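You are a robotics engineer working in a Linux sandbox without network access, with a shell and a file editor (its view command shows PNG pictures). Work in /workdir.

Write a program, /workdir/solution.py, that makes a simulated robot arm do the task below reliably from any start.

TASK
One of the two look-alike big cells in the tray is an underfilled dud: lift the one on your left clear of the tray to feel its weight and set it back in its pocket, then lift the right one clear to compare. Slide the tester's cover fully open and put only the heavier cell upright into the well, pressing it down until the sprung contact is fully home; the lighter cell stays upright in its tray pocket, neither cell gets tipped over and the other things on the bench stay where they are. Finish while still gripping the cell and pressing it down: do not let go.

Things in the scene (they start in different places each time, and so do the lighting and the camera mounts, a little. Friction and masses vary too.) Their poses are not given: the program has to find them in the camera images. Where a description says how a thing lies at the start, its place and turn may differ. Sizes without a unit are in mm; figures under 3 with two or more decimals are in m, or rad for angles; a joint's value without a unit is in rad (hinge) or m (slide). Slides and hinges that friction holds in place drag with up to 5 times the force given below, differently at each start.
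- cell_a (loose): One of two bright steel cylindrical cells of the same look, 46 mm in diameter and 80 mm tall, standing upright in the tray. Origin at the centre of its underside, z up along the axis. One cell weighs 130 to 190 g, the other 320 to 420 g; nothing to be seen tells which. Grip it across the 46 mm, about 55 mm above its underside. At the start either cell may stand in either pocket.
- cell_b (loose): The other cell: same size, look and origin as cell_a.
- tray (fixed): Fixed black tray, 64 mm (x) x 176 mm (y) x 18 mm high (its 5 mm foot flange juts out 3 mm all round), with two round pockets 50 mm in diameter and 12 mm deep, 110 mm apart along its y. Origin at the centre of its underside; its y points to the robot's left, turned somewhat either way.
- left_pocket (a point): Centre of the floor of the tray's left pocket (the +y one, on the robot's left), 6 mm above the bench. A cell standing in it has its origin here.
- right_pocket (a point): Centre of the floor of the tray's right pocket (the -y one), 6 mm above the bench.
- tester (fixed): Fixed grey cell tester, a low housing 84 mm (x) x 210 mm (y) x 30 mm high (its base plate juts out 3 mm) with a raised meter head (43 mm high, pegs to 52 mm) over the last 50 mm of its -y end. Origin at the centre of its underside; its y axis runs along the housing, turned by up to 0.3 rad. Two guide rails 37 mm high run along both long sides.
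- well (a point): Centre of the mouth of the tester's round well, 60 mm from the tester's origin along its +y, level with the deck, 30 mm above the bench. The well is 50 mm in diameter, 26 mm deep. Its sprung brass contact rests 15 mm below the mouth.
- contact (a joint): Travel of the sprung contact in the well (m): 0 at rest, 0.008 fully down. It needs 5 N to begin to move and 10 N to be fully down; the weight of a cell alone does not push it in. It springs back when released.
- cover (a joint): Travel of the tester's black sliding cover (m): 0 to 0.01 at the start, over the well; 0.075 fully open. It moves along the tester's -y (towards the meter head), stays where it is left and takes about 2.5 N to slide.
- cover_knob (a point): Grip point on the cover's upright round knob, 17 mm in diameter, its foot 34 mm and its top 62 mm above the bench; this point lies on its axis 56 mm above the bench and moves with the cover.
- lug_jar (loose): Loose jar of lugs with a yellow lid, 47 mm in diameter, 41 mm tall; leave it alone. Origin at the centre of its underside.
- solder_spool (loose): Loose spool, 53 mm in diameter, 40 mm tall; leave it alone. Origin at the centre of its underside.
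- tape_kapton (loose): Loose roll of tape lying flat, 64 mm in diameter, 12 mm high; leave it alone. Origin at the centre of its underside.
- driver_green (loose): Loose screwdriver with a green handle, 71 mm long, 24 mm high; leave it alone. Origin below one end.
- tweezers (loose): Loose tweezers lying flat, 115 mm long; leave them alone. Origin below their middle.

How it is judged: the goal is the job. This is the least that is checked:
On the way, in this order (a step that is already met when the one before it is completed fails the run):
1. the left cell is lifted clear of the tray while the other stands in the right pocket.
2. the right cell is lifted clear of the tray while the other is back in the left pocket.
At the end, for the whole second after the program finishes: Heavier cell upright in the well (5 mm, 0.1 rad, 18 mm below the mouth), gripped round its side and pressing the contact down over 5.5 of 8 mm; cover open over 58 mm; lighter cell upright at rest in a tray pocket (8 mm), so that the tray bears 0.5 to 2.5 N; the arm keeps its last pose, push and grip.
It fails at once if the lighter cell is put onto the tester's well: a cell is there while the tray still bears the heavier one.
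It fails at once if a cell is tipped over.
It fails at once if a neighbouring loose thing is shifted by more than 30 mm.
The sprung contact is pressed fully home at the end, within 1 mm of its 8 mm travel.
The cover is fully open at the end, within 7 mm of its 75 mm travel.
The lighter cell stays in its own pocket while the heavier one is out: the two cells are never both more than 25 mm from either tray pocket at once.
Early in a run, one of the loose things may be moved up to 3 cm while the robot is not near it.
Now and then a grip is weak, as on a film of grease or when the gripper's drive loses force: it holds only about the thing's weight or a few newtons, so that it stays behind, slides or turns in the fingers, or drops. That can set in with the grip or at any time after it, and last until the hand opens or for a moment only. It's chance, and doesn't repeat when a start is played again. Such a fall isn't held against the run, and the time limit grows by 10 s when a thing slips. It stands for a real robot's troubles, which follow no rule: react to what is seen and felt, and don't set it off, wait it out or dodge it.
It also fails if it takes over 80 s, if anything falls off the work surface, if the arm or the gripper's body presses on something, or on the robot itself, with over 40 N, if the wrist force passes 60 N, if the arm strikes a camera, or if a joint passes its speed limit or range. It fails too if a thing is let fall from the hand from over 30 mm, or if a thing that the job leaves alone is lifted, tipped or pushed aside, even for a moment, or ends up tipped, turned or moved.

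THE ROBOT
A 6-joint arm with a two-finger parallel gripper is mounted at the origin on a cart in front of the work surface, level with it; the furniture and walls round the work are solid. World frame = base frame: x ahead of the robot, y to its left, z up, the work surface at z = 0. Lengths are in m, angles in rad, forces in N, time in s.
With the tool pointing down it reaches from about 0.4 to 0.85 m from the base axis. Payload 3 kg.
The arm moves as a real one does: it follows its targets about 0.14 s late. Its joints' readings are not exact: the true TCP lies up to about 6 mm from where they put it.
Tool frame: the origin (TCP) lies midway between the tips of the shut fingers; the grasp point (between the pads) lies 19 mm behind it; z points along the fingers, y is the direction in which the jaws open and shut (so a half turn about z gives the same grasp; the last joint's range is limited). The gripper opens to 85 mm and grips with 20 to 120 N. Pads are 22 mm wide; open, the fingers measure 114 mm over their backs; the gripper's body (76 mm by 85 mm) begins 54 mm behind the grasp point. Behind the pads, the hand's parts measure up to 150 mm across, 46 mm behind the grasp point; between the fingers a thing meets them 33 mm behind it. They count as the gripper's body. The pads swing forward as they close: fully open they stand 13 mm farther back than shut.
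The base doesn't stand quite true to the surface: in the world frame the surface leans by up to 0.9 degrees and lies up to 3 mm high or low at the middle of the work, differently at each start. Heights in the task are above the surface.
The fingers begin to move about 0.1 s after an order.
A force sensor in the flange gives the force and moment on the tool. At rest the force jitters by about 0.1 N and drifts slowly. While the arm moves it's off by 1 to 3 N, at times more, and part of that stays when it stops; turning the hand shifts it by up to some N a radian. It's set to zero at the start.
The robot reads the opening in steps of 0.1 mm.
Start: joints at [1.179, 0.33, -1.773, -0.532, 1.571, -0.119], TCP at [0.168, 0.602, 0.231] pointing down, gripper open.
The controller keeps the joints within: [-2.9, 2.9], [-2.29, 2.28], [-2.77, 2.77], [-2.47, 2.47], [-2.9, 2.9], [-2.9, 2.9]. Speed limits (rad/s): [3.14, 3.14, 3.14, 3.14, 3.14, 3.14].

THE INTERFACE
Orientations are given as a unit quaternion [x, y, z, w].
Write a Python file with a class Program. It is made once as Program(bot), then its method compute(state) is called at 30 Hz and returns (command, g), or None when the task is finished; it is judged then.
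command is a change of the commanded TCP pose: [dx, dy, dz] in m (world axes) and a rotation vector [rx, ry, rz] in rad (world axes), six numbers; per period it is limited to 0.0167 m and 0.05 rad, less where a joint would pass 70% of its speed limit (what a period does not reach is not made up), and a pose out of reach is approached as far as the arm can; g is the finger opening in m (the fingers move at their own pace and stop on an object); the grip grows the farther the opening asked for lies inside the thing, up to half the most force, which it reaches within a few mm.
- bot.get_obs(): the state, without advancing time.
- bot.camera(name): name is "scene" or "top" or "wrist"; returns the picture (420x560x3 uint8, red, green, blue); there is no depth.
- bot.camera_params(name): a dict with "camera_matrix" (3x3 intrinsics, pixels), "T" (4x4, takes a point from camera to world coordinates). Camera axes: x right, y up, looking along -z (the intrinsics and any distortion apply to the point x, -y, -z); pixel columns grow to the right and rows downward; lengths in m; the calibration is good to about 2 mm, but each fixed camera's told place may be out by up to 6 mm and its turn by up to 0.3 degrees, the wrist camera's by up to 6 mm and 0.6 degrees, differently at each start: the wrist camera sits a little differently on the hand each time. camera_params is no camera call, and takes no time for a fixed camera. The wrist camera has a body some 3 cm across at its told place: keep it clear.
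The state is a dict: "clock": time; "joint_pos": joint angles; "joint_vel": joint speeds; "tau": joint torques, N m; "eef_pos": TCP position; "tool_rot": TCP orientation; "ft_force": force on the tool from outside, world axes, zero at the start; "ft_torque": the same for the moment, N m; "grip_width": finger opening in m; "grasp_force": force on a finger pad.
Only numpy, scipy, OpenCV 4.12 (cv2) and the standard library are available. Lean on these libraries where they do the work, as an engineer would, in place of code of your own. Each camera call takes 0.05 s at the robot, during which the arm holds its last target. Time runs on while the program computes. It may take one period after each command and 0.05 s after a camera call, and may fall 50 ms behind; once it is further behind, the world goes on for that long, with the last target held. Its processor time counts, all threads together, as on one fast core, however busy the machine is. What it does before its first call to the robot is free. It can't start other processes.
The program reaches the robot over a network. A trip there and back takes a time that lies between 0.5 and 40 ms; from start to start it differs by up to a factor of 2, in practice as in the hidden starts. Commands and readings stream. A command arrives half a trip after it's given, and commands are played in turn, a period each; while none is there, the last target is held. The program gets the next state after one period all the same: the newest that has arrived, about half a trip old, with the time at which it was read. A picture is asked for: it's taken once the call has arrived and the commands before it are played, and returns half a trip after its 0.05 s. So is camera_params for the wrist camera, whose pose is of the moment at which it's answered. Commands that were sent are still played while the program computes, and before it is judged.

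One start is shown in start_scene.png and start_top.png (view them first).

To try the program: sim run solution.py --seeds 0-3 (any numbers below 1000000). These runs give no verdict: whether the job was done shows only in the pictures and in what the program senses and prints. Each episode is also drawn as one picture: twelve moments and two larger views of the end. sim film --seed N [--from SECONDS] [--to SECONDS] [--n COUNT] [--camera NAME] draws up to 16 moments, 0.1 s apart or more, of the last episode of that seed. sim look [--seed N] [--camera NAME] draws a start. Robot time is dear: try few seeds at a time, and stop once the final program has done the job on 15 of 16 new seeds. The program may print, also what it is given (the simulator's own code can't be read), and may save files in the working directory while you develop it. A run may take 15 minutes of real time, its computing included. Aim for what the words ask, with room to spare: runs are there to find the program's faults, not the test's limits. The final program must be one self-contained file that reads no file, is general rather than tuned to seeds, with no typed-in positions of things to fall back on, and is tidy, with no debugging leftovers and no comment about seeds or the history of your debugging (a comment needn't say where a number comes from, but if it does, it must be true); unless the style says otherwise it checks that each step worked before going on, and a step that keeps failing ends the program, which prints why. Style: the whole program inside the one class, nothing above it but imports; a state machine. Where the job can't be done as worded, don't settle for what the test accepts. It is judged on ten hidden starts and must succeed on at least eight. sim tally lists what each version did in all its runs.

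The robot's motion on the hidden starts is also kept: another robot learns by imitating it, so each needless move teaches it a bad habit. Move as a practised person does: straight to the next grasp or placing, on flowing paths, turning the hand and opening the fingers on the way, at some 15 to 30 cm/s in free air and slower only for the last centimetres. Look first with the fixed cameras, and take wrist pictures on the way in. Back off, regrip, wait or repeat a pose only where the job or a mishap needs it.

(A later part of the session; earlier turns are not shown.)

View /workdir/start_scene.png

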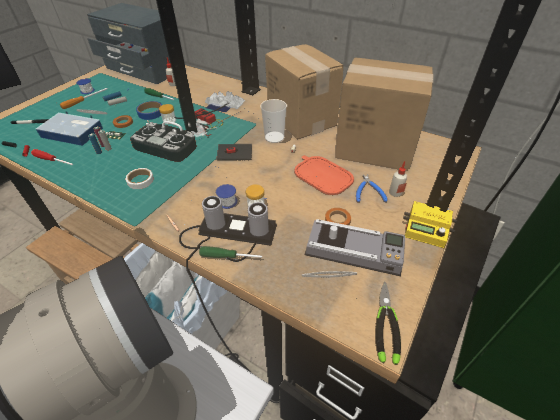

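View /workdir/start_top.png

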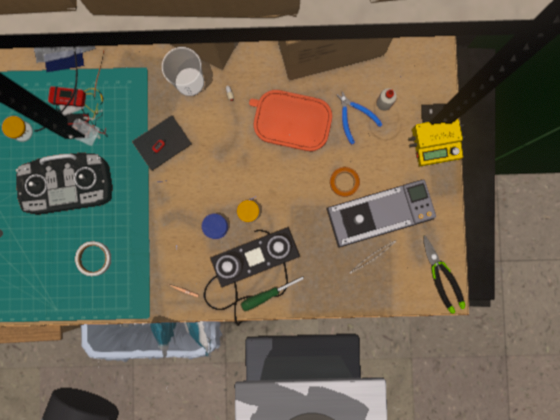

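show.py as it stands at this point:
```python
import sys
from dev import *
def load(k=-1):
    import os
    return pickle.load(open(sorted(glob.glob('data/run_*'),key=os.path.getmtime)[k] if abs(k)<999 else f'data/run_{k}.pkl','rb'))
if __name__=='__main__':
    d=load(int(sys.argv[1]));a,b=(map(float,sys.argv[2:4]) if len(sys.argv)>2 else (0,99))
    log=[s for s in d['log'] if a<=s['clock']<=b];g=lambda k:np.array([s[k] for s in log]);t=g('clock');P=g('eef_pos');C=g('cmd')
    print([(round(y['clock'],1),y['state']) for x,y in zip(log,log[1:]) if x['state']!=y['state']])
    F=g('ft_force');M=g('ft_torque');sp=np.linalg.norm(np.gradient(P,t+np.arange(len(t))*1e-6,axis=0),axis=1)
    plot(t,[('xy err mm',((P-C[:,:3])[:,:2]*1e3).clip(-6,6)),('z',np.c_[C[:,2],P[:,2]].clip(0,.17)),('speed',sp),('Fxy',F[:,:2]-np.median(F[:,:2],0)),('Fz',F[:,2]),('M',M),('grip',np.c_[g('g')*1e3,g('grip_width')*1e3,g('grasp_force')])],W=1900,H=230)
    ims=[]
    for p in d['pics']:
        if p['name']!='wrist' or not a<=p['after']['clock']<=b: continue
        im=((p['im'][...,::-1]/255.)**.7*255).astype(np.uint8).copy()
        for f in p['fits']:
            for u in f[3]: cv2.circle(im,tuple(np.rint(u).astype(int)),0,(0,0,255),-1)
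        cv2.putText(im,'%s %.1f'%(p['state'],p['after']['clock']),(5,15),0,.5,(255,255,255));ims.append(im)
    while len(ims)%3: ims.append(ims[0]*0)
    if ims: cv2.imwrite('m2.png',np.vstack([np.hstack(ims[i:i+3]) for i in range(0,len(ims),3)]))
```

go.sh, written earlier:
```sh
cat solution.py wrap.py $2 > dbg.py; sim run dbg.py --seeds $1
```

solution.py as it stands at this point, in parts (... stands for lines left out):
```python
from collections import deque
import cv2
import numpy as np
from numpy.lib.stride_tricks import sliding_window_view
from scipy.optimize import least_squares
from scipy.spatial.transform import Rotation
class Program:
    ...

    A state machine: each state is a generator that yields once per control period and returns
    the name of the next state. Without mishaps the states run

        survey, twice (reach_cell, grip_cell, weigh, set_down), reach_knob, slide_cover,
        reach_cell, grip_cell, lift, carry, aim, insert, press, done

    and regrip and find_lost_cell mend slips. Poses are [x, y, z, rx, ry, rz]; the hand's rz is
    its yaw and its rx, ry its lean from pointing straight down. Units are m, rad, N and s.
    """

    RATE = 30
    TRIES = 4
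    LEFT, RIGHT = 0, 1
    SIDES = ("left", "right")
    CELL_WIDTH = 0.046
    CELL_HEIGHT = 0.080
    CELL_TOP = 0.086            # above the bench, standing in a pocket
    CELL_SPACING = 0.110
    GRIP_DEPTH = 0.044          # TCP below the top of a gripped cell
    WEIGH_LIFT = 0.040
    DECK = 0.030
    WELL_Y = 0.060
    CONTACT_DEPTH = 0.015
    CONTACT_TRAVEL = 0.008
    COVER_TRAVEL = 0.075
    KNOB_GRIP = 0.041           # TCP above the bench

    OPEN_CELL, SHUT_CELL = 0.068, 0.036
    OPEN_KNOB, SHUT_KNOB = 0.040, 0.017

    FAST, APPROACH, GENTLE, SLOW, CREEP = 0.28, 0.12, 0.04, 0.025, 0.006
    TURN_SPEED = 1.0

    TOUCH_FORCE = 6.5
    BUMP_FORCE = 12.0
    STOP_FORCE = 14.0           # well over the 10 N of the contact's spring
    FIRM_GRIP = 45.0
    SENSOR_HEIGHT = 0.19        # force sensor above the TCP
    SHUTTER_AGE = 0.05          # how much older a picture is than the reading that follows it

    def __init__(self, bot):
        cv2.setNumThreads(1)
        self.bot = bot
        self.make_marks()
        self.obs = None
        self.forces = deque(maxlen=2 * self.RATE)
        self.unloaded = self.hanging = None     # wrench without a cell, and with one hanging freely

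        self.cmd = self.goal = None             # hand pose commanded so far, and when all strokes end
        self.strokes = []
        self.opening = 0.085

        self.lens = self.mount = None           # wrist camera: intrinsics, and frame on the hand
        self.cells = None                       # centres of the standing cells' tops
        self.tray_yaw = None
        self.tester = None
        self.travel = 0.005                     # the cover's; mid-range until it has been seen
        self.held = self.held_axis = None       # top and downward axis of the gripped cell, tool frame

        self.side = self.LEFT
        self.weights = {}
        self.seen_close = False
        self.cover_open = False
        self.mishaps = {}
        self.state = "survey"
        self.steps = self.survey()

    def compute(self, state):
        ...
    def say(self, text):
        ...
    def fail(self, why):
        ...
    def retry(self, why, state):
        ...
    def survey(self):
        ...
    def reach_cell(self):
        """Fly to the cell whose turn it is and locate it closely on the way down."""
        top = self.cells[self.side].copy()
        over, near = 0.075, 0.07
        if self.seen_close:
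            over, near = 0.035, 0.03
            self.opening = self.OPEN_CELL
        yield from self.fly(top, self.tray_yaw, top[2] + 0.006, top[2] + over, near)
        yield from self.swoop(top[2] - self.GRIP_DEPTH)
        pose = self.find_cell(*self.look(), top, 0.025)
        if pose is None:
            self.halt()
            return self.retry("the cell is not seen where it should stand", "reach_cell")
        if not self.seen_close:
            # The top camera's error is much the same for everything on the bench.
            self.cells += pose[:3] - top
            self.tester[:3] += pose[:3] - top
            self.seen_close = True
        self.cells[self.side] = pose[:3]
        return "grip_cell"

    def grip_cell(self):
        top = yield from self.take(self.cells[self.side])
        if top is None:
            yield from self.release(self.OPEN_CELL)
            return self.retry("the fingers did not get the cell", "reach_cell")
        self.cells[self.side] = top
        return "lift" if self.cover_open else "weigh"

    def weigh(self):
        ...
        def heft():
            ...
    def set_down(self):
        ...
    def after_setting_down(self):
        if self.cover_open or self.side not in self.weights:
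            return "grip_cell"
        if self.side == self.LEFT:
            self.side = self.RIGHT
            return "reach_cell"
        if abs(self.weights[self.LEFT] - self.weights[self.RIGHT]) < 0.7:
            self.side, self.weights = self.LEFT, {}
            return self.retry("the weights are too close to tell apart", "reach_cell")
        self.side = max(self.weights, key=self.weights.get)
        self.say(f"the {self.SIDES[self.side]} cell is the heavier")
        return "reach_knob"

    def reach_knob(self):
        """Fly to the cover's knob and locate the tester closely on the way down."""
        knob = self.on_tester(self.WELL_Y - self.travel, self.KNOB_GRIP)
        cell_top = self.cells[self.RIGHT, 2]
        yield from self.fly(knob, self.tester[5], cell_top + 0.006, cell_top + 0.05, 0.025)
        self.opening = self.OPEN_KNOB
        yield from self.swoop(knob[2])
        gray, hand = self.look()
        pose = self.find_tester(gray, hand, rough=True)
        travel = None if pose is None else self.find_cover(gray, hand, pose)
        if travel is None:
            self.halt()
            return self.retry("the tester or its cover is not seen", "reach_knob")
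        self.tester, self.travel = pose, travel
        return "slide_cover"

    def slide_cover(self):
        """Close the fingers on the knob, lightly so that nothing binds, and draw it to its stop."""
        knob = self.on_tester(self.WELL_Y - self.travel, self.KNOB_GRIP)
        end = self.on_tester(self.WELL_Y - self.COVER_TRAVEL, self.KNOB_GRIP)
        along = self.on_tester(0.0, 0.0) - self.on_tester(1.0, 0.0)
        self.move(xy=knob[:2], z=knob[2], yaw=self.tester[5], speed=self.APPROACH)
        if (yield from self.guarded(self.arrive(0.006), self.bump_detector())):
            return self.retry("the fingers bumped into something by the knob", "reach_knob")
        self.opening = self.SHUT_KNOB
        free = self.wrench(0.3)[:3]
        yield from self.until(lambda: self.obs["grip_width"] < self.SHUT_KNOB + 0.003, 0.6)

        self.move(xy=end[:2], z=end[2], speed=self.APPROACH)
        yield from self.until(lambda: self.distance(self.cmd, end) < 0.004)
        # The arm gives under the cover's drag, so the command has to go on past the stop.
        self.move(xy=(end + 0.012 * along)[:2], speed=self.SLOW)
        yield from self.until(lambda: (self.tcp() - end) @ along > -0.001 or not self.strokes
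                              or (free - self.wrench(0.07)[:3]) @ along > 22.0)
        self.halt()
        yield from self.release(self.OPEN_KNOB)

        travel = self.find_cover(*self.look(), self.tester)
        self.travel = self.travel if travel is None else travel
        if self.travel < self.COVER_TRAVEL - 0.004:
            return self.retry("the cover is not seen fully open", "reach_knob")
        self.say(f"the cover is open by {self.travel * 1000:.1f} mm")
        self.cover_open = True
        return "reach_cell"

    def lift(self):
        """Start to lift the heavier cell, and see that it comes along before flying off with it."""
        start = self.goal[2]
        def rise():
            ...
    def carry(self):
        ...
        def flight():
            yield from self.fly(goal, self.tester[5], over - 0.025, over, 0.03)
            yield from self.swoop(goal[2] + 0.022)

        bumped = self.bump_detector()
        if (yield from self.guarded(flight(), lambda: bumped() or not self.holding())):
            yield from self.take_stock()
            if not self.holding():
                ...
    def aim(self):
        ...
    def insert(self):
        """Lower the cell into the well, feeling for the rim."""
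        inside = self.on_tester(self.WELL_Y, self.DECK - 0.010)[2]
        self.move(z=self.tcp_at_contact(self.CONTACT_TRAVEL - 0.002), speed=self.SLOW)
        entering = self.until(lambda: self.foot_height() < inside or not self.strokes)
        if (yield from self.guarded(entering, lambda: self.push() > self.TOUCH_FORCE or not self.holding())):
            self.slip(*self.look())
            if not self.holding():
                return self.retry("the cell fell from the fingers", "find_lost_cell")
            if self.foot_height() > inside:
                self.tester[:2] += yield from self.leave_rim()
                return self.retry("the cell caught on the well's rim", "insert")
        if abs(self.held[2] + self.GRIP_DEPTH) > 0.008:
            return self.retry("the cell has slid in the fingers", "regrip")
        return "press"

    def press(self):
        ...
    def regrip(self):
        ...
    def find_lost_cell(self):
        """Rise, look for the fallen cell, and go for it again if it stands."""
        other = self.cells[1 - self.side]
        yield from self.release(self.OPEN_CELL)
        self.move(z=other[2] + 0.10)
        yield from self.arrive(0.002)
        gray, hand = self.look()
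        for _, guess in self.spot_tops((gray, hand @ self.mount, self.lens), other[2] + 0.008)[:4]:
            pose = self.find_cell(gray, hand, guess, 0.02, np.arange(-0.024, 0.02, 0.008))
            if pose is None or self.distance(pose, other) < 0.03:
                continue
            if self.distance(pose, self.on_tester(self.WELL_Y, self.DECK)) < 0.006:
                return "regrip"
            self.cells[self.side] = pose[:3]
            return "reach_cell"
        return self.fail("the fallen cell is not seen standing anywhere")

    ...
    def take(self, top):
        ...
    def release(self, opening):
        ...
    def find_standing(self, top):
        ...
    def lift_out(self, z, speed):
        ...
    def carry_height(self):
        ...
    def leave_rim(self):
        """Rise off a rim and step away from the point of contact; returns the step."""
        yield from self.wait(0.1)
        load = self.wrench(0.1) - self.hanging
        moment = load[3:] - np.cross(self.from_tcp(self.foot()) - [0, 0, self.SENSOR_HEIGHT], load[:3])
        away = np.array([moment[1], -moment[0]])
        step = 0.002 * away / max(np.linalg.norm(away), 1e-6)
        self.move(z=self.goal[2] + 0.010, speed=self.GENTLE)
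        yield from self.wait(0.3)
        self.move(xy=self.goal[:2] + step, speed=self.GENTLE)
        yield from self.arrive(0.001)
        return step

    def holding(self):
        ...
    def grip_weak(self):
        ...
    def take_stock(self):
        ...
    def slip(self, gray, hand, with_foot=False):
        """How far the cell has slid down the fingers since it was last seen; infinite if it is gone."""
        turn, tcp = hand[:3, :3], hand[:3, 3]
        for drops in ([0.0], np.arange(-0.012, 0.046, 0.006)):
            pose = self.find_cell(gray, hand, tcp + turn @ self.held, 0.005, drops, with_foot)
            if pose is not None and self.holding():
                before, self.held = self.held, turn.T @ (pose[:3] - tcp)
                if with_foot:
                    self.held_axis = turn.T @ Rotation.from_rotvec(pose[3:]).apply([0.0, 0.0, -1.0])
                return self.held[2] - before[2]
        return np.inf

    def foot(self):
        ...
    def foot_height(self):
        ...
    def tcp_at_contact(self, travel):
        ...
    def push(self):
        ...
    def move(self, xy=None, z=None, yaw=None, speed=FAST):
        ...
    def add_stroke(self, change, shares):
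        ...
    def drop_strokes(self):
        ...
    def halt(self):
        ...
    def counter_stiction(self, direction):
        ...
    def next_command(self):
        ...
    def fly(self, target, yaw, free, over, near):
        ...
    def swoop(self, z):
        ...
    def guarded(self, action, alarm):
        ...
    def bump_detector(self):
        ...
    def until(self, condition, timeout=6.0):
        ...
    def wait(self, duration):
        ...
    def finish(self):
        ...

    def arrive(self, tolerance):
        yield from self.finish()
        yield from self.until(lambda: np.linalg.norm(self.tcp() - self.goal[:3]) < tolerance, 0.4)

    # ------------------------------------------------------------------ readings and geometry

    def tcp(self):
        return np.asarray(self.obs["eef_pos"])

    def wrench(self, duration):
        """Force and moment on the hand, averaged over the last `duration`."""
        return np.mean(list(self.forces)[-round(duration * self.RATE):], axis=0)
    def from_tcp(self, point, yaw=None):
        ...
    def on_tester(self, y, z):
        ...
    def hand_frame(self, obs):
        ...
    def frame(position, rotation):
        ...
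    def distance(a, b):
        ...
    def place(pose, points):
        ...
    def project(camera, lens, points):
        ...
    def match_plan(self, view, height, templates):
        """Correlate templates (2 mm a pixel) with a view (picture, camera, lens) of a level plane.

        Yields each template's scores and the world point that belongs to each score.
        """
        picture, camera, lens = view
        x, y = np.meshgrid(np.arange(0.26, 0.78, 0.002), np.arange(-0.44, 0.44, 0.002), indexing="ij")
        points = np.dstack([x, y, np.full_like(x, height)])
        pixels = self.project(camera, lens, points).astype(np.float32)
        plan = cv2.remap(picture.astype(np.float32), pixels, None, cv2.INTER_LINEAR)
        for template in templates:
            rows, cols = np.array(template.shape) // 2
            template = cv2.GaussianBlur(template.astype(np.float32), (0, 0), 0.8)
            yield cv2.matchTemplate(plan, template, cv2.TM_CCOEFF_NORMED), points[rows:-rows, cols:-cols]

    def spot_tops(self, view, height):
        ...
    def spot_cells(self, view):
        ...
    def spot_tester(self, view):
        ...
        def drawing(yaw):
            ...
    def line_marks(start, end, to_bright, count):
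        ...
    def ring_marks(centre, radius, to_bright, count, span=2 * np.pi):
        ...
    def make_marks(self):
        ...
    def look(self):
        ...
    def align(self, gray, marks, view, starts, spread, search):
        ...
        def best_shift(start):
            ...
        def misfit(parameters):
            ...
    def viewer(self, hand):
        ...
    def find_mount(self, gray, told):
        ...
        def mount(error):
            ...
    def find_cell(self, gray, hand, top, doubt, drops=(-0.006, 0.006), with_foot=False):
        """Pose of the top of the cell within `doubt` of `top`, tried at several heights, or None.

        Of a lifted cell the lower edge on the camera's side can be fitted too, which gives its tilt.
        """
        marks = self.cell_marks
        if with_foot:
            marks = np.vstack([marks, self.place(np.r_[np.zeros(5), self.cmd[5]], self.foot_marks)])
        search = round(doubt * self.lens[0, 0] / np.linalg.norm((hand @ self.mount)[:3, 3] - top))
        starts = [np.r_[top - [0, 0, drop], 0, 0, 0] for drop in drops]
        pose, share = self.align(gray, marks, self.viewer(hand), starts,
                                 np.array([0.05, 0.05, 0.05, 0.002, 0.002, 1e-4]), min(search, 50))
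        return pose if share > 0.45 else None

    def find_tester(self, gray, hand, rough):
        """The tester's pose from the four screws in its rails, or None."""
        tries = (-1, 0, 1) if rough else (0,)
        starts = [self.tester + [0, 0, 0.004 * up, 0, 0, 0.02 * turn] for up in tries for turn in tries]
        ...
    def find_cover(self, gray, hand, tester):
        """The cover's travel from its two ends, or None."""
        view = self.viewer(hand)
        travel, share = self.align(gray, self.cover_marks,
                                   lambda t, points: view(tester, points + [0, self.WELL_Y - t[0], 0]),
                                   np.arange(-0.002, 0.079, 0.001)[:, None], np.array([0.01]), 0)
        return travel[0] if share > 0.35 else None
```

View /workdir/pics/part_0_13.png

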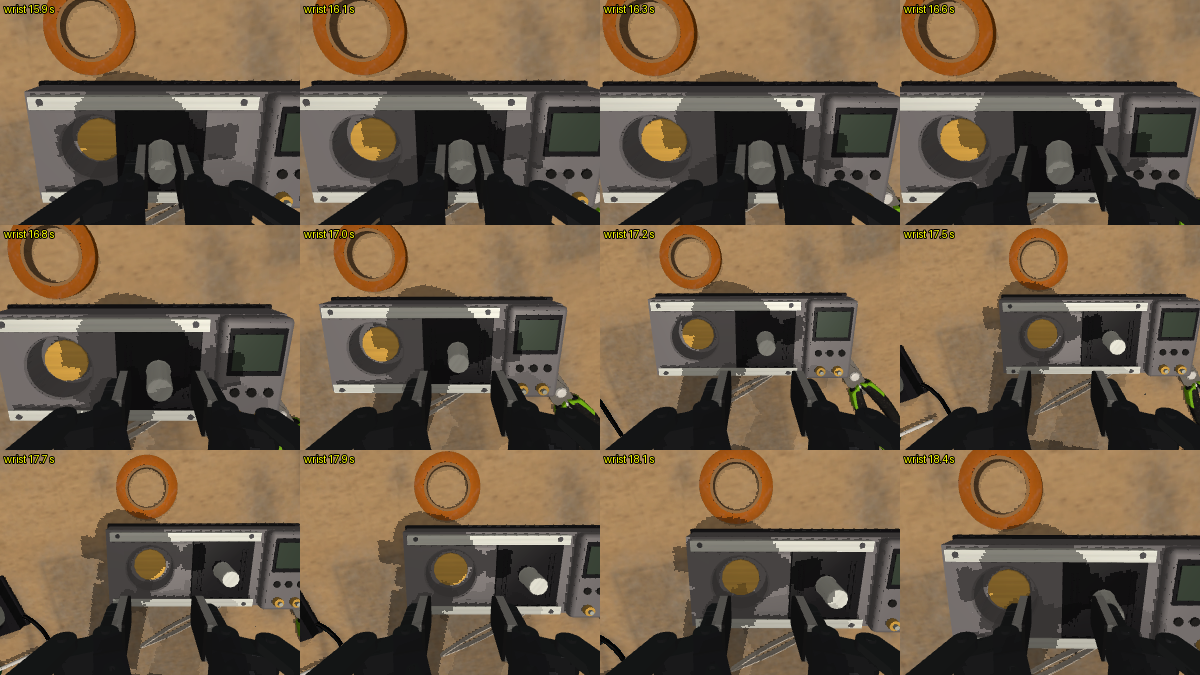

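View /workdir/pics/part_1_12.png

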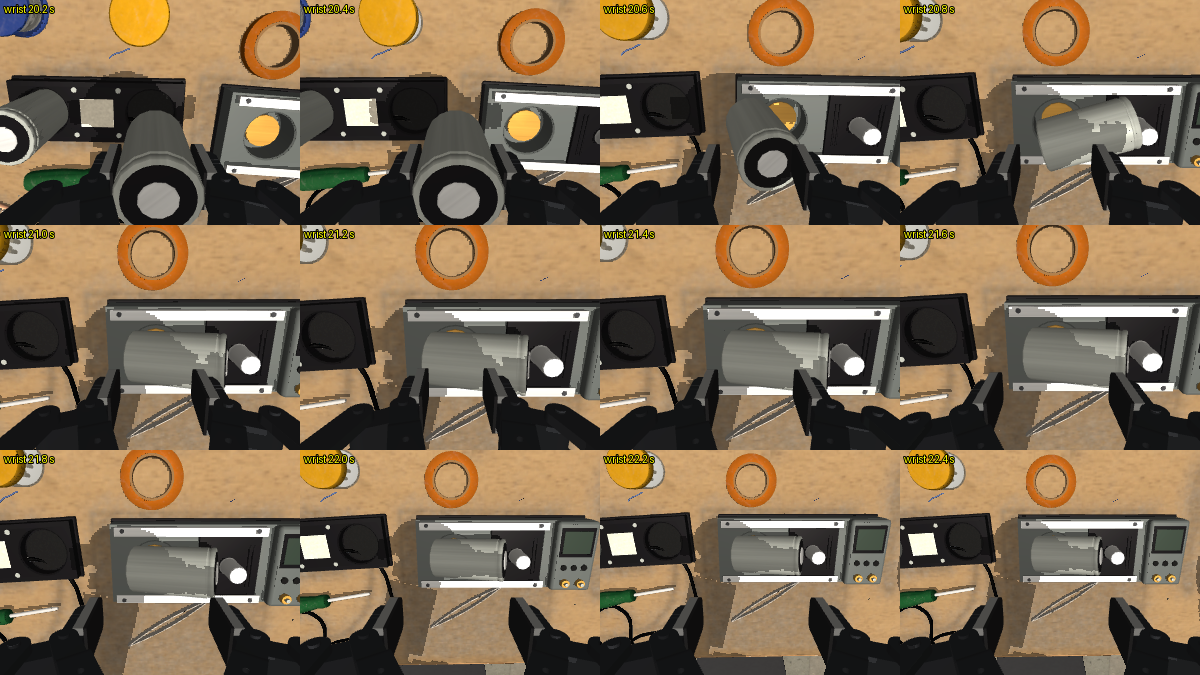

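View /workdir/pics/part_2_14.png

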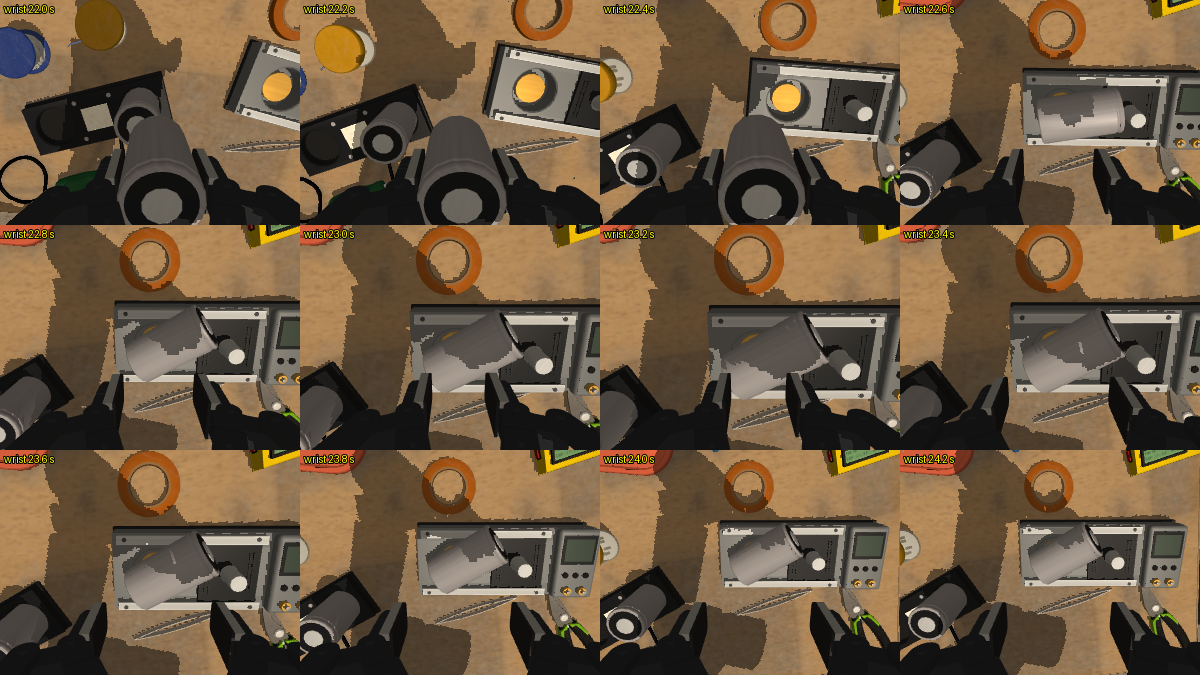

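```bash
cd /workdir; python3 - <<'E'
s=open('solution.py').read()
def rep(a,b):
    global s
    assert s.count(a)==1,a
    s=s.replace(a,b)
rep('''        self.tester, self.travel = pose, travel
        return "slide_cover"
''','''        surprise = abs(travel - self.travel) > 0.012
        self.tester, self.travel = pose, travel
        if self.cover_open():
            self.halt()
            return "reach_cell"
        if surprise:
            self.halt()
            return self.retry("the knob is not under the hand", "reach_knob")
        return "slide_cover"
''')
rep('''        travel = self.find_cover(*self.look(), self.tester)
        self.travel = self.travel if travel is None else travel
        if self.travel < self.COVER_TRAVEL - 0.004:
            return self.retry("the cover is not seen fully open", "reach_knob")
        self.say(f"the cover is open by {self.travel * 1000:.1f} mm")
        self.cover_open = True
''','''        travel = self.find_cover(*self.look(), self.tester)
        self.travel = self.COVER_TRAVEL + (self.tcp() - end) @ along if travel is None else travel
        if travel is None or not self.cover_open():
            return self.retry("the cover is not seen fully open", "reach_knob")
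        self.say(f"the cover is open by {self.travel * 1000:.1f} mm")
''')
rep("        self.cover_open = False\n","")
rep('if self.cover_open else','if self.cover_open() else')
rep('if self.cover_open or','if self.cover_open() or')
rep('''    def tcp(self):''','''    def cover_open(self):
        return self.travel > self.COVER_TRAVEL - 0.004

    def tcp(self):''')
rep('''        travel, share = self.align(gray, self.cover_marks,
                                   lambda t, points: view(tester, points + [0, self.WELL_Y - t[0], 0]),
                                   np.arange(-0.002, 0.079, 0.001)[:, None], np.array([0.01]), 0)
        return travel[0] if share > 0.35 else None''','''        starts = [np.array([travel, 0.0]) for travel in np.arange(-0.002, 0.079, 0.001)]
        (travel, _), share = self.align(gray, self.cover_marks,
                                        lambda p, points: view(tester, points + [0, self.WELL_Y - p[0], p[1]]),
                                        starts, np.array([0.01, 0.002]), 0)
        return travel if share > 0.35 else None''')
rep("from its two ends, or None.","from its two ends, its height being fitted along with it, or None.")
rep('''                self.halt()
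                return True
''','''                self.halt()
                yield
                return True
''')
rep('''        yield from self.wait(0.1)
        load =''','''        load =''')
rep('''        step = 0.002 * away / max(np.linalg.norm(away), 1e-6)
        self.move(z=self.goal[2] + 0.010, speed=self.GENTLE)
        yield from self.wait(0.3)
        self.move(xy=self.goal[:2] + step, speed=self.GENTLE)
        yield from self.arrive(0.001)
''','''        step = 0.0025 * away / max(np.linalg.norm(away), 1e-6)
        self.counter_stiction(+1)
        self.move(z=self.goal[2] + 0.016, speed=self.GENTLE)
        yield from self.wait(0.3)
        self.move(xy=self.goal[:2] + step, speed=self.GENTLE)
        yield from self.arrive(0.001)
''')
rep("load = self.wrench(0.1)","load = self.wrench(0.07)")
rep('''                self.tester[:2] += yield from self.leave_rim()
''','''                self.tester[:2] += yield from self.leave_rim()
                self.counter_stiction(-1)
''')
rep("TOUCH_FORCE = 6.5","TOUCH_FORCE = 5.5")
rep('''        for template in templates:
            rows, cols = np.array(template.shape) // 2
            template = cv2.GaussianBlur(template.astype(np.float32), (0, 0), 0.8)
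            yield cv2.matchTemplate(plan, template, cv2.TM_CCOEFF_NORMED), points[rows:-rows, cols:-cols]''','''        in_view = ((pixels > 0) & (pixels < picture.shape[::-1])).all(2)
        for template in templates:
            centres = tuple(slice(size // 2, -(size // 2)) for size in template.shape)
            template = cv2.GaussianBlur(template.astype(np.float32), (0, 0), 0.8)
            yield cv2.matchTemplate(plan, template, cv2.TM_CCOEFF_NORMED) * in_view[centres], points[centres]''')
rep("other[2] + 0.008)[:4]","other[2] + 0.008)[:6]")
open('solution.py','w').write(s)
E
cat > f3.py <<'E'

_W=Program
class Program(_W):
    _a=_b=0
    def carry(s):
        if not s._a:
            s._a=1; print('   inject: stand the cell on the bench')
            xy=s.cells[s.side][:2]+[-.0,-.0]; xy=s.on_tester(.07,0)[:2]+[-.085,0]
            z=s.tester[2]+s.foot()[2]+.001
            yield from s.fly(xy,s.tester[5],s.carry_height()-.02,s.carry_height(),.002)
            s.move(z=z+.008); yield from s.arrive(.002); s.move(z=z+.002,speed=.02); yield from s.arrive(.001)
            return 'find_lost_cell'
        return (yield from super().carry())
    def aim(s):
        r=yield from super().aim()
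        if not s._b:
            s._b=1; print('   inject: drop over the well'); yield from s.wait(.4); s.opening=.05; yield from s.wait(.4); return 'find_lost_cell'
        return r
E
bash go.sh 11 f1.py; python3 show.py -1; bash go.sh 13 f3.py
```

View /workdir/m.png

```text
seed 11: ran (33.22 s, 0.05 s of it while the program computed)
  peaks (forces smoothed over 0.04 s; joint_speed as a share of its limit): {'wrist_N': 44.24, 'joint_speed': 0.37}
  printed:
      5.6 s weigh: the left cell weighs 4.61 N
       inject pocket offset
       step [ 2.20297354 -1.18190844]
      7.9 s set_down: the cell caught on the pocket's rim
     13.4 s weigh: the right cell weighs 2.06 N
     14.9 s set_down: the left cell is the heavier
     18.9 s slide_cover: the cover is open by 74.3 mm
       inject well offset [ 0.48233174 -0.18163753]
       step [-1.82051549  1.71339527]
     27.1 s insert: the cell caught on the well's rim
       step [-2.14404471  1.28571859]
     29.2 s insert: the cell caught on the well's rim
     31.9 s press: pressing with 26.3 N, the cell seen -1.3 mm from fully home
    data/run_222777531.pkl
seed 11 drawn, picture: /workdir/pics/film_21_11.png
1 run
[(2.7, 'grip_cell'), (4.0, 'weigh'), (5.6, 'set_down'), (9.3, 'reach_cell'), (10.7, 'grip_cell'), (11.8, 'weigh'), (13.4, 'set_down'), (14.9, 'reach_knob'), (16.4, 'slide_cover'), (18.9, 'reach_cell'), (21.0, 'grip_cell'), (22.2, 'lift'), (22.9, 'carry'), (24.6, 'aim'), (25.0, 'insert'), (30.4, 'press'), (31.9, 'done')]
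seed 13: ran (39.23 s, 0.05 s of it while the program computed)
  peaks (forces smoothed over 0.04 s; joint_speed as a share of its limit): {'wrist_N': 51.32, 'joint_speed': 0.49}
  printed:
      5.3 s weigh: the left cell weighs 4.52 N
      9.8 s weigh: the right cell slipped while it was weighed
     12.4 s weigh: the right cell weighs 2.01 N
     13.9 s set_down: the left cell is the heavier
     17.9 s slide_cover: the cover is open by 75.0 mm
       inject: stand the cell on the bench
       fit 29.0 ['cell_marks'] [431.8, -85.6, 77.6, -0.3, 1.6, 0.0] 0.23 19ms
     29.2 s grip_cell: the fingers did not get the cell
       fit 29.8 ['cell_marks'] [431.7, -85.2, 81.8, -0.4, 21.0, 0.0] 0.52 23ms
       fit 31.1 ['cell_marks'] [431.3, -84.9, 79.2, -1.3, 105.3, 0.0] 0.4 24ms
     31.4 s grip_cell: the fingers did not get the cell
       fit 31.9 ['cell_marks'] [431.3, -84.4, 80.6, -0.4, 19.4, 0.0] 0.5 28ms
       fit 33.3 ['cell_marks'] [431.0, -83.8, 78.2, -0.3, 1.9, 0.0] 0.22 19ms
     33.5 s grip_cell: the fingers did not get the cell
       fit 34.1 ['cell_marks'] [430.7, -83.6, 81.4, -0.4, 27.5, 0.0] 0.5 26ms
       fit 35.5 ['cell_marks'] [430.4, -83.0, 79.1, -0.8, 97.5, 0.0] 0.4 25ms
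     35.7 s grip_cell: the fingers did not get the cell
       fit 36.3 ['cell_marks'] [430.6, -82.5, 81.8, -0.5, 10.9, 0.0] 0.46 25ms
       fit 37.7 ['cell_marks'] [430.0, -82.3, 79.0, -1.3, 102.5, 0.0] 0.38 23ms
     37.9 s grip_cell: giving up: the fingers did not get the cell
    data/run_222851331.pkl
seed 13 drawn, picture: /workdir/pics/film_22_13.png
1 run
```

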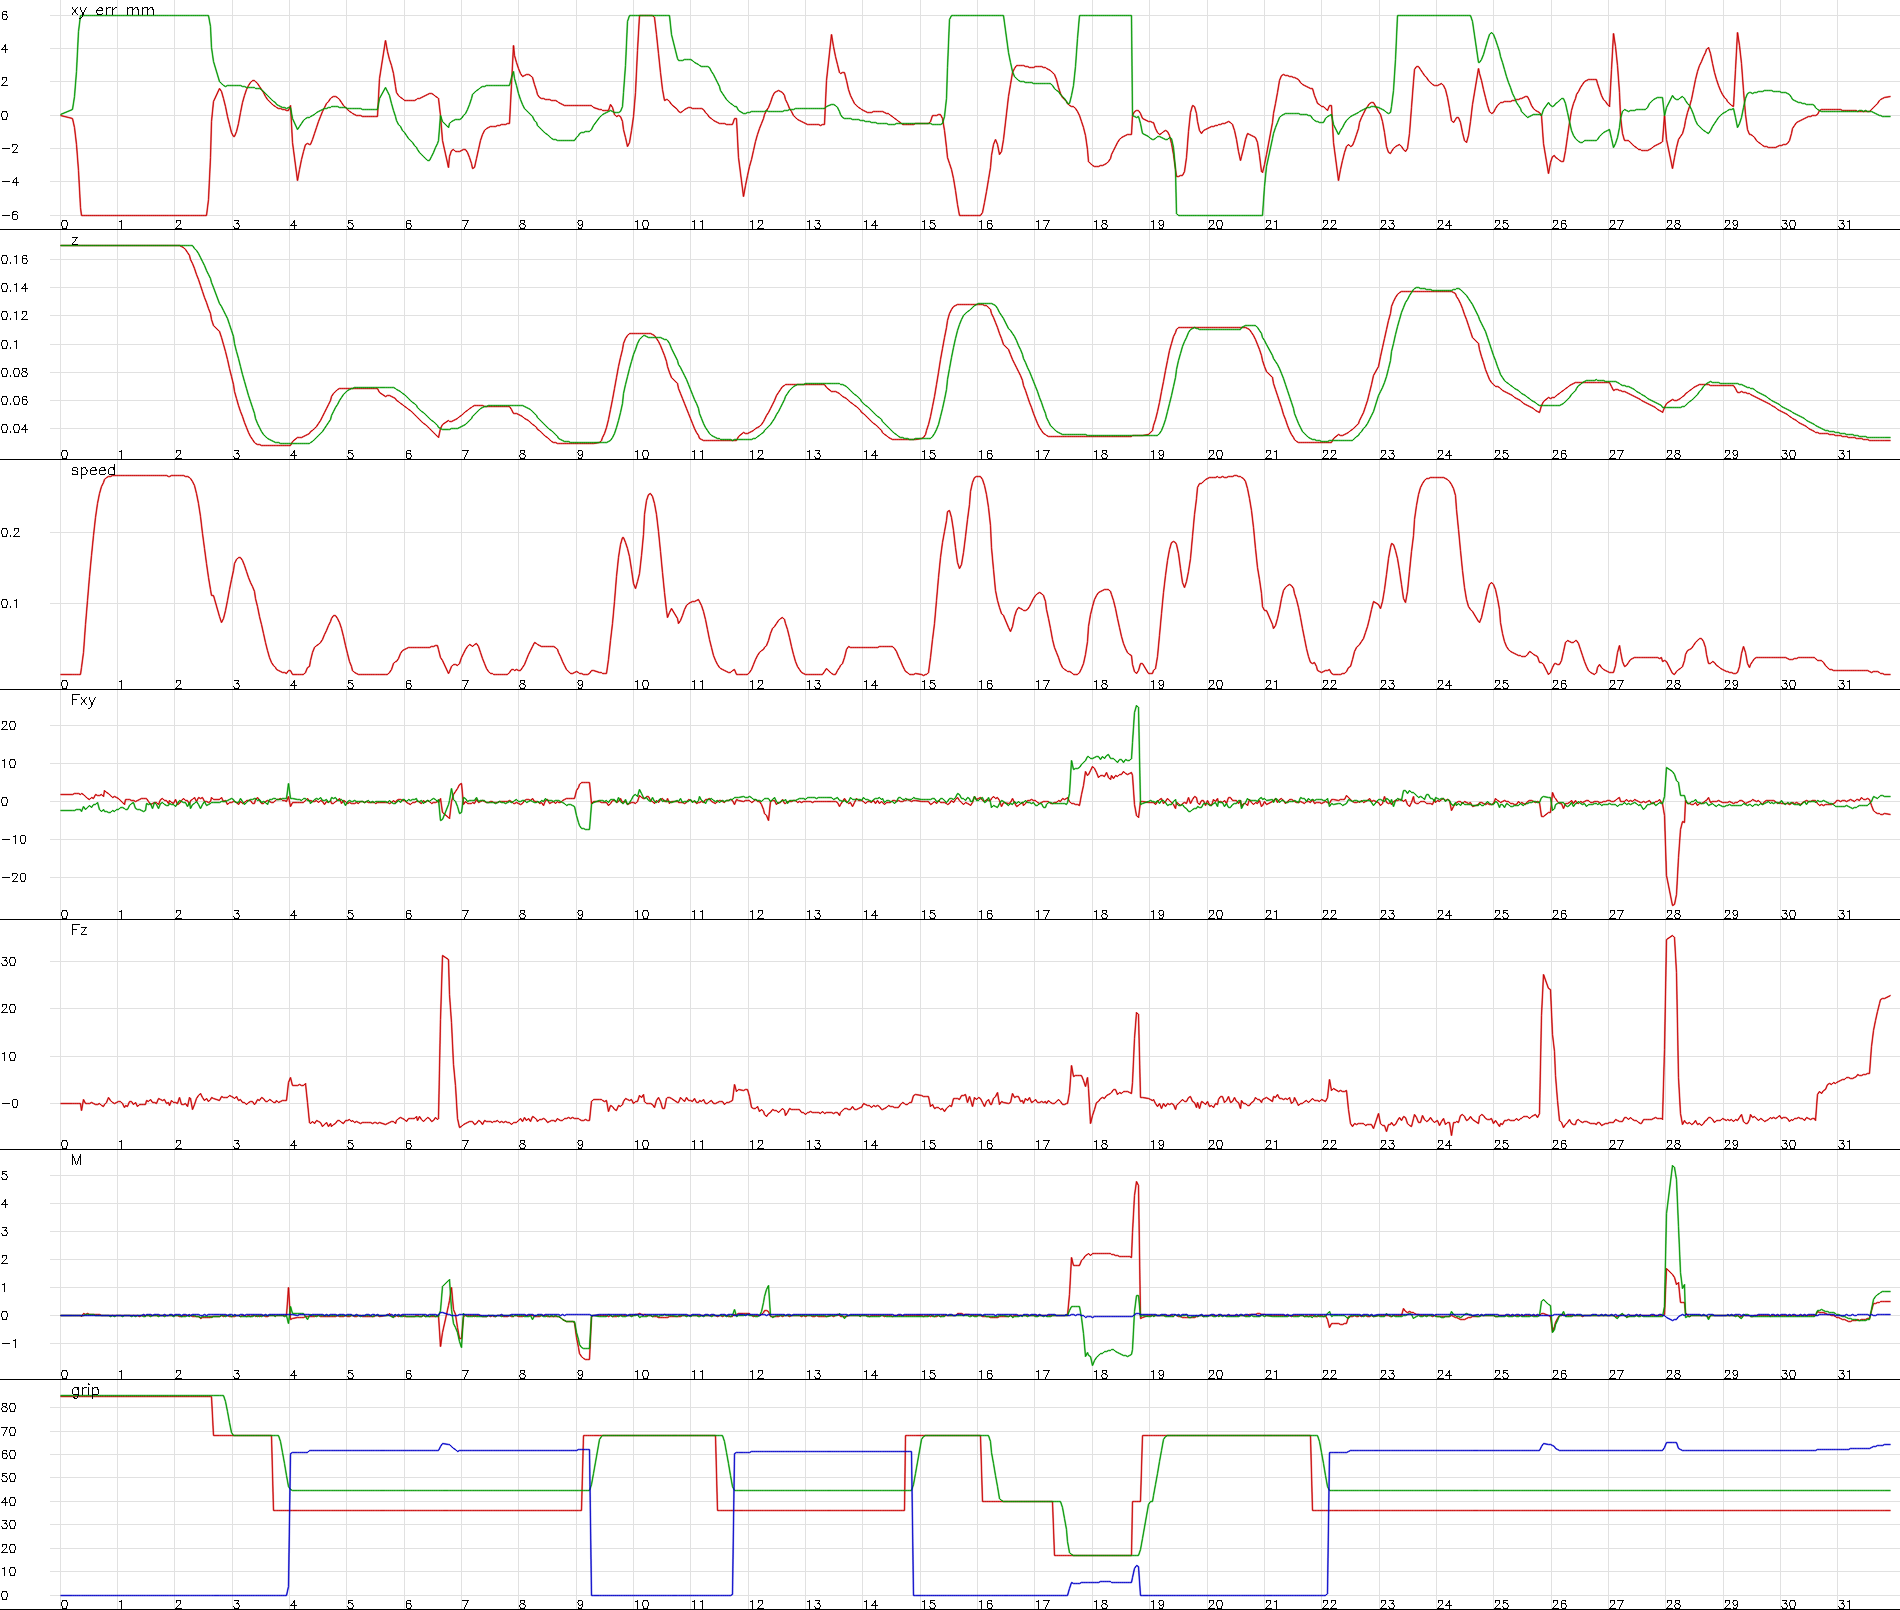

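```bash
cd /workdir; python3 - <<'E'
s=open('solution.py').read()
def rep(a,b):
    global s
    assert s.count(a)==1,a
    s=s.replace(a,b)
rep('''        pose, share = self.align(gray, marks, self.viewer(hand), starts,
                                 np.array([0.05, 0.05, 0.05, 0.002, 0.002, 1e-4]), min(search, 50))
        return pose if share > 0.45 else None
''','''        pose, share = self.align(gray, marks, self.viewer(hand), starts,
                                 np.array([0.05, 0.05, 0.05, 0.002, 0.002, 1e-4]), min(search, 50))
        if 0.2 < share < 0.6:
            # A partial fit: the cell may be leaning.
            pose, share = self.align(gray, marks, self.viewer(hand), [pose],
                                     np.array([0.05, 0.05, 0.05, 0.05, 0.05, 1e-4]), 0)
        return pose if share > 0.45 else None
''')
rep('''        if abs(self.held[2] + self.GRIP_DEPTH) > 0.008:
            return self.retry("the cell has slid in the fingers", "regrip")''','''        if abs(self.held[2] + self.GRIP_DEPTH) > 0.008 or np.hypot(*self.held_axis[:2]) > 0.06:
            return self.retry("the cell has slid or turned in the fingers", "regrip")''')
rep('''                if with_foot:
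                    self.held_axis''','''                if with_foot or np.hypot(*pose[3:5]) > 0.06:
                    self.held_axis''')
open('solution.py','w').write(s)
E
python3 - <<'E'
from show import *
from solution import Program
d=load(222851331);p=Program(None);p.lens=d['params']['wrist']['camera_matrix'];p.mount=d['mount'];A=p.align
def al(*a):
    r=A(*a);print('  ',(r[0]*1e3).round(1),r[1].round(2),end='');return r
p.align=al
for x in d['pics'][-12:]:
    g=cv2.GaussianBlur(cv2.cvtColor(x['im'],cv2.COLOR_RGB2GRAY).astype(np.float32),(0,0),.6)
    print(x['state'],end='');p.find_cell(g,p.hand_frame(x['after']),x['fits'][-1][1][:3],.008);print()
E
python3 show.py 222851331 24 32
```

View /workdir/m2.png

```text
lift   [459.1 214.8 108.8  -0.4   1.8  -0. ] 0.77
find_lost_cell   [430.7 -87.9  78.4   0.    0.2   0. ] 0.98
reach_cell   [431.3 -86.2  73.3  -0.9 159.9   0. ] 0.64
grip_cell   [431.9 -85.6  78.7  -0.5  70.    0. ] 0.27   [429.9 -86.1  76.8 -78.6 267.4   0. ] 0.8
reach_cell   [431.8 -85.2  89.   -0.4  17.5   0. ] 0.44   [429.4 -85.8  83.6 -83.5 240.5   0. ] 1.0
grip_cell   [431.4 -84.8  79.   -0.6  78.6   0. ] 0.32   [429.4 -85.3  77.  -75.4 258.3   0. ] 0.77
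reach_cell   [431.3 -84.5  87.8  -0.4  21.5   0. ] 0.5   [429.1 -85.1  82.7 -76.1 240.    0. ] 0.99
grip_cell   [430.9 -83.9  79.2  -1.   83.2   0. ] 0.29   [428.9 -84.3  76.9 -75.6 249.7   0. ] 0.77
reach_cell   [430.9 -83.5  88.8  -0.4  17.3   0. ] 0.45   [428.6 -84.1  83.6 -86.7 229.5   0. ] 0.98
grip_cell   [430.6 -82.9  78.2  -0.2   1.9   0. ] 0.26   [428.7 -83.4  77.  -69.3 238.6   0. ] 0.79
reach_cell   [430.6 -82.5  88.7  -0.5  11.3   0. ] 0.5   [428.3 -83.1  83.4 -89.5 221.7   0. ] 0.99
grip_cell   [430.4 -82.1  78.4  -0.3   1.9   0. ] 0.26   [428.3 -82.7  76.9 -69.1 234.2   0. ] 0.8
[(25.8, 'find_lost_cell'), (27.3, 'reach_cell'), (28.2, 'grip_cell'), (29.2, 'reach_cell'), (29.8, 'grip_cell'), (31.4, 'reach_cell'), (31.9, 'grip_cell')]
```

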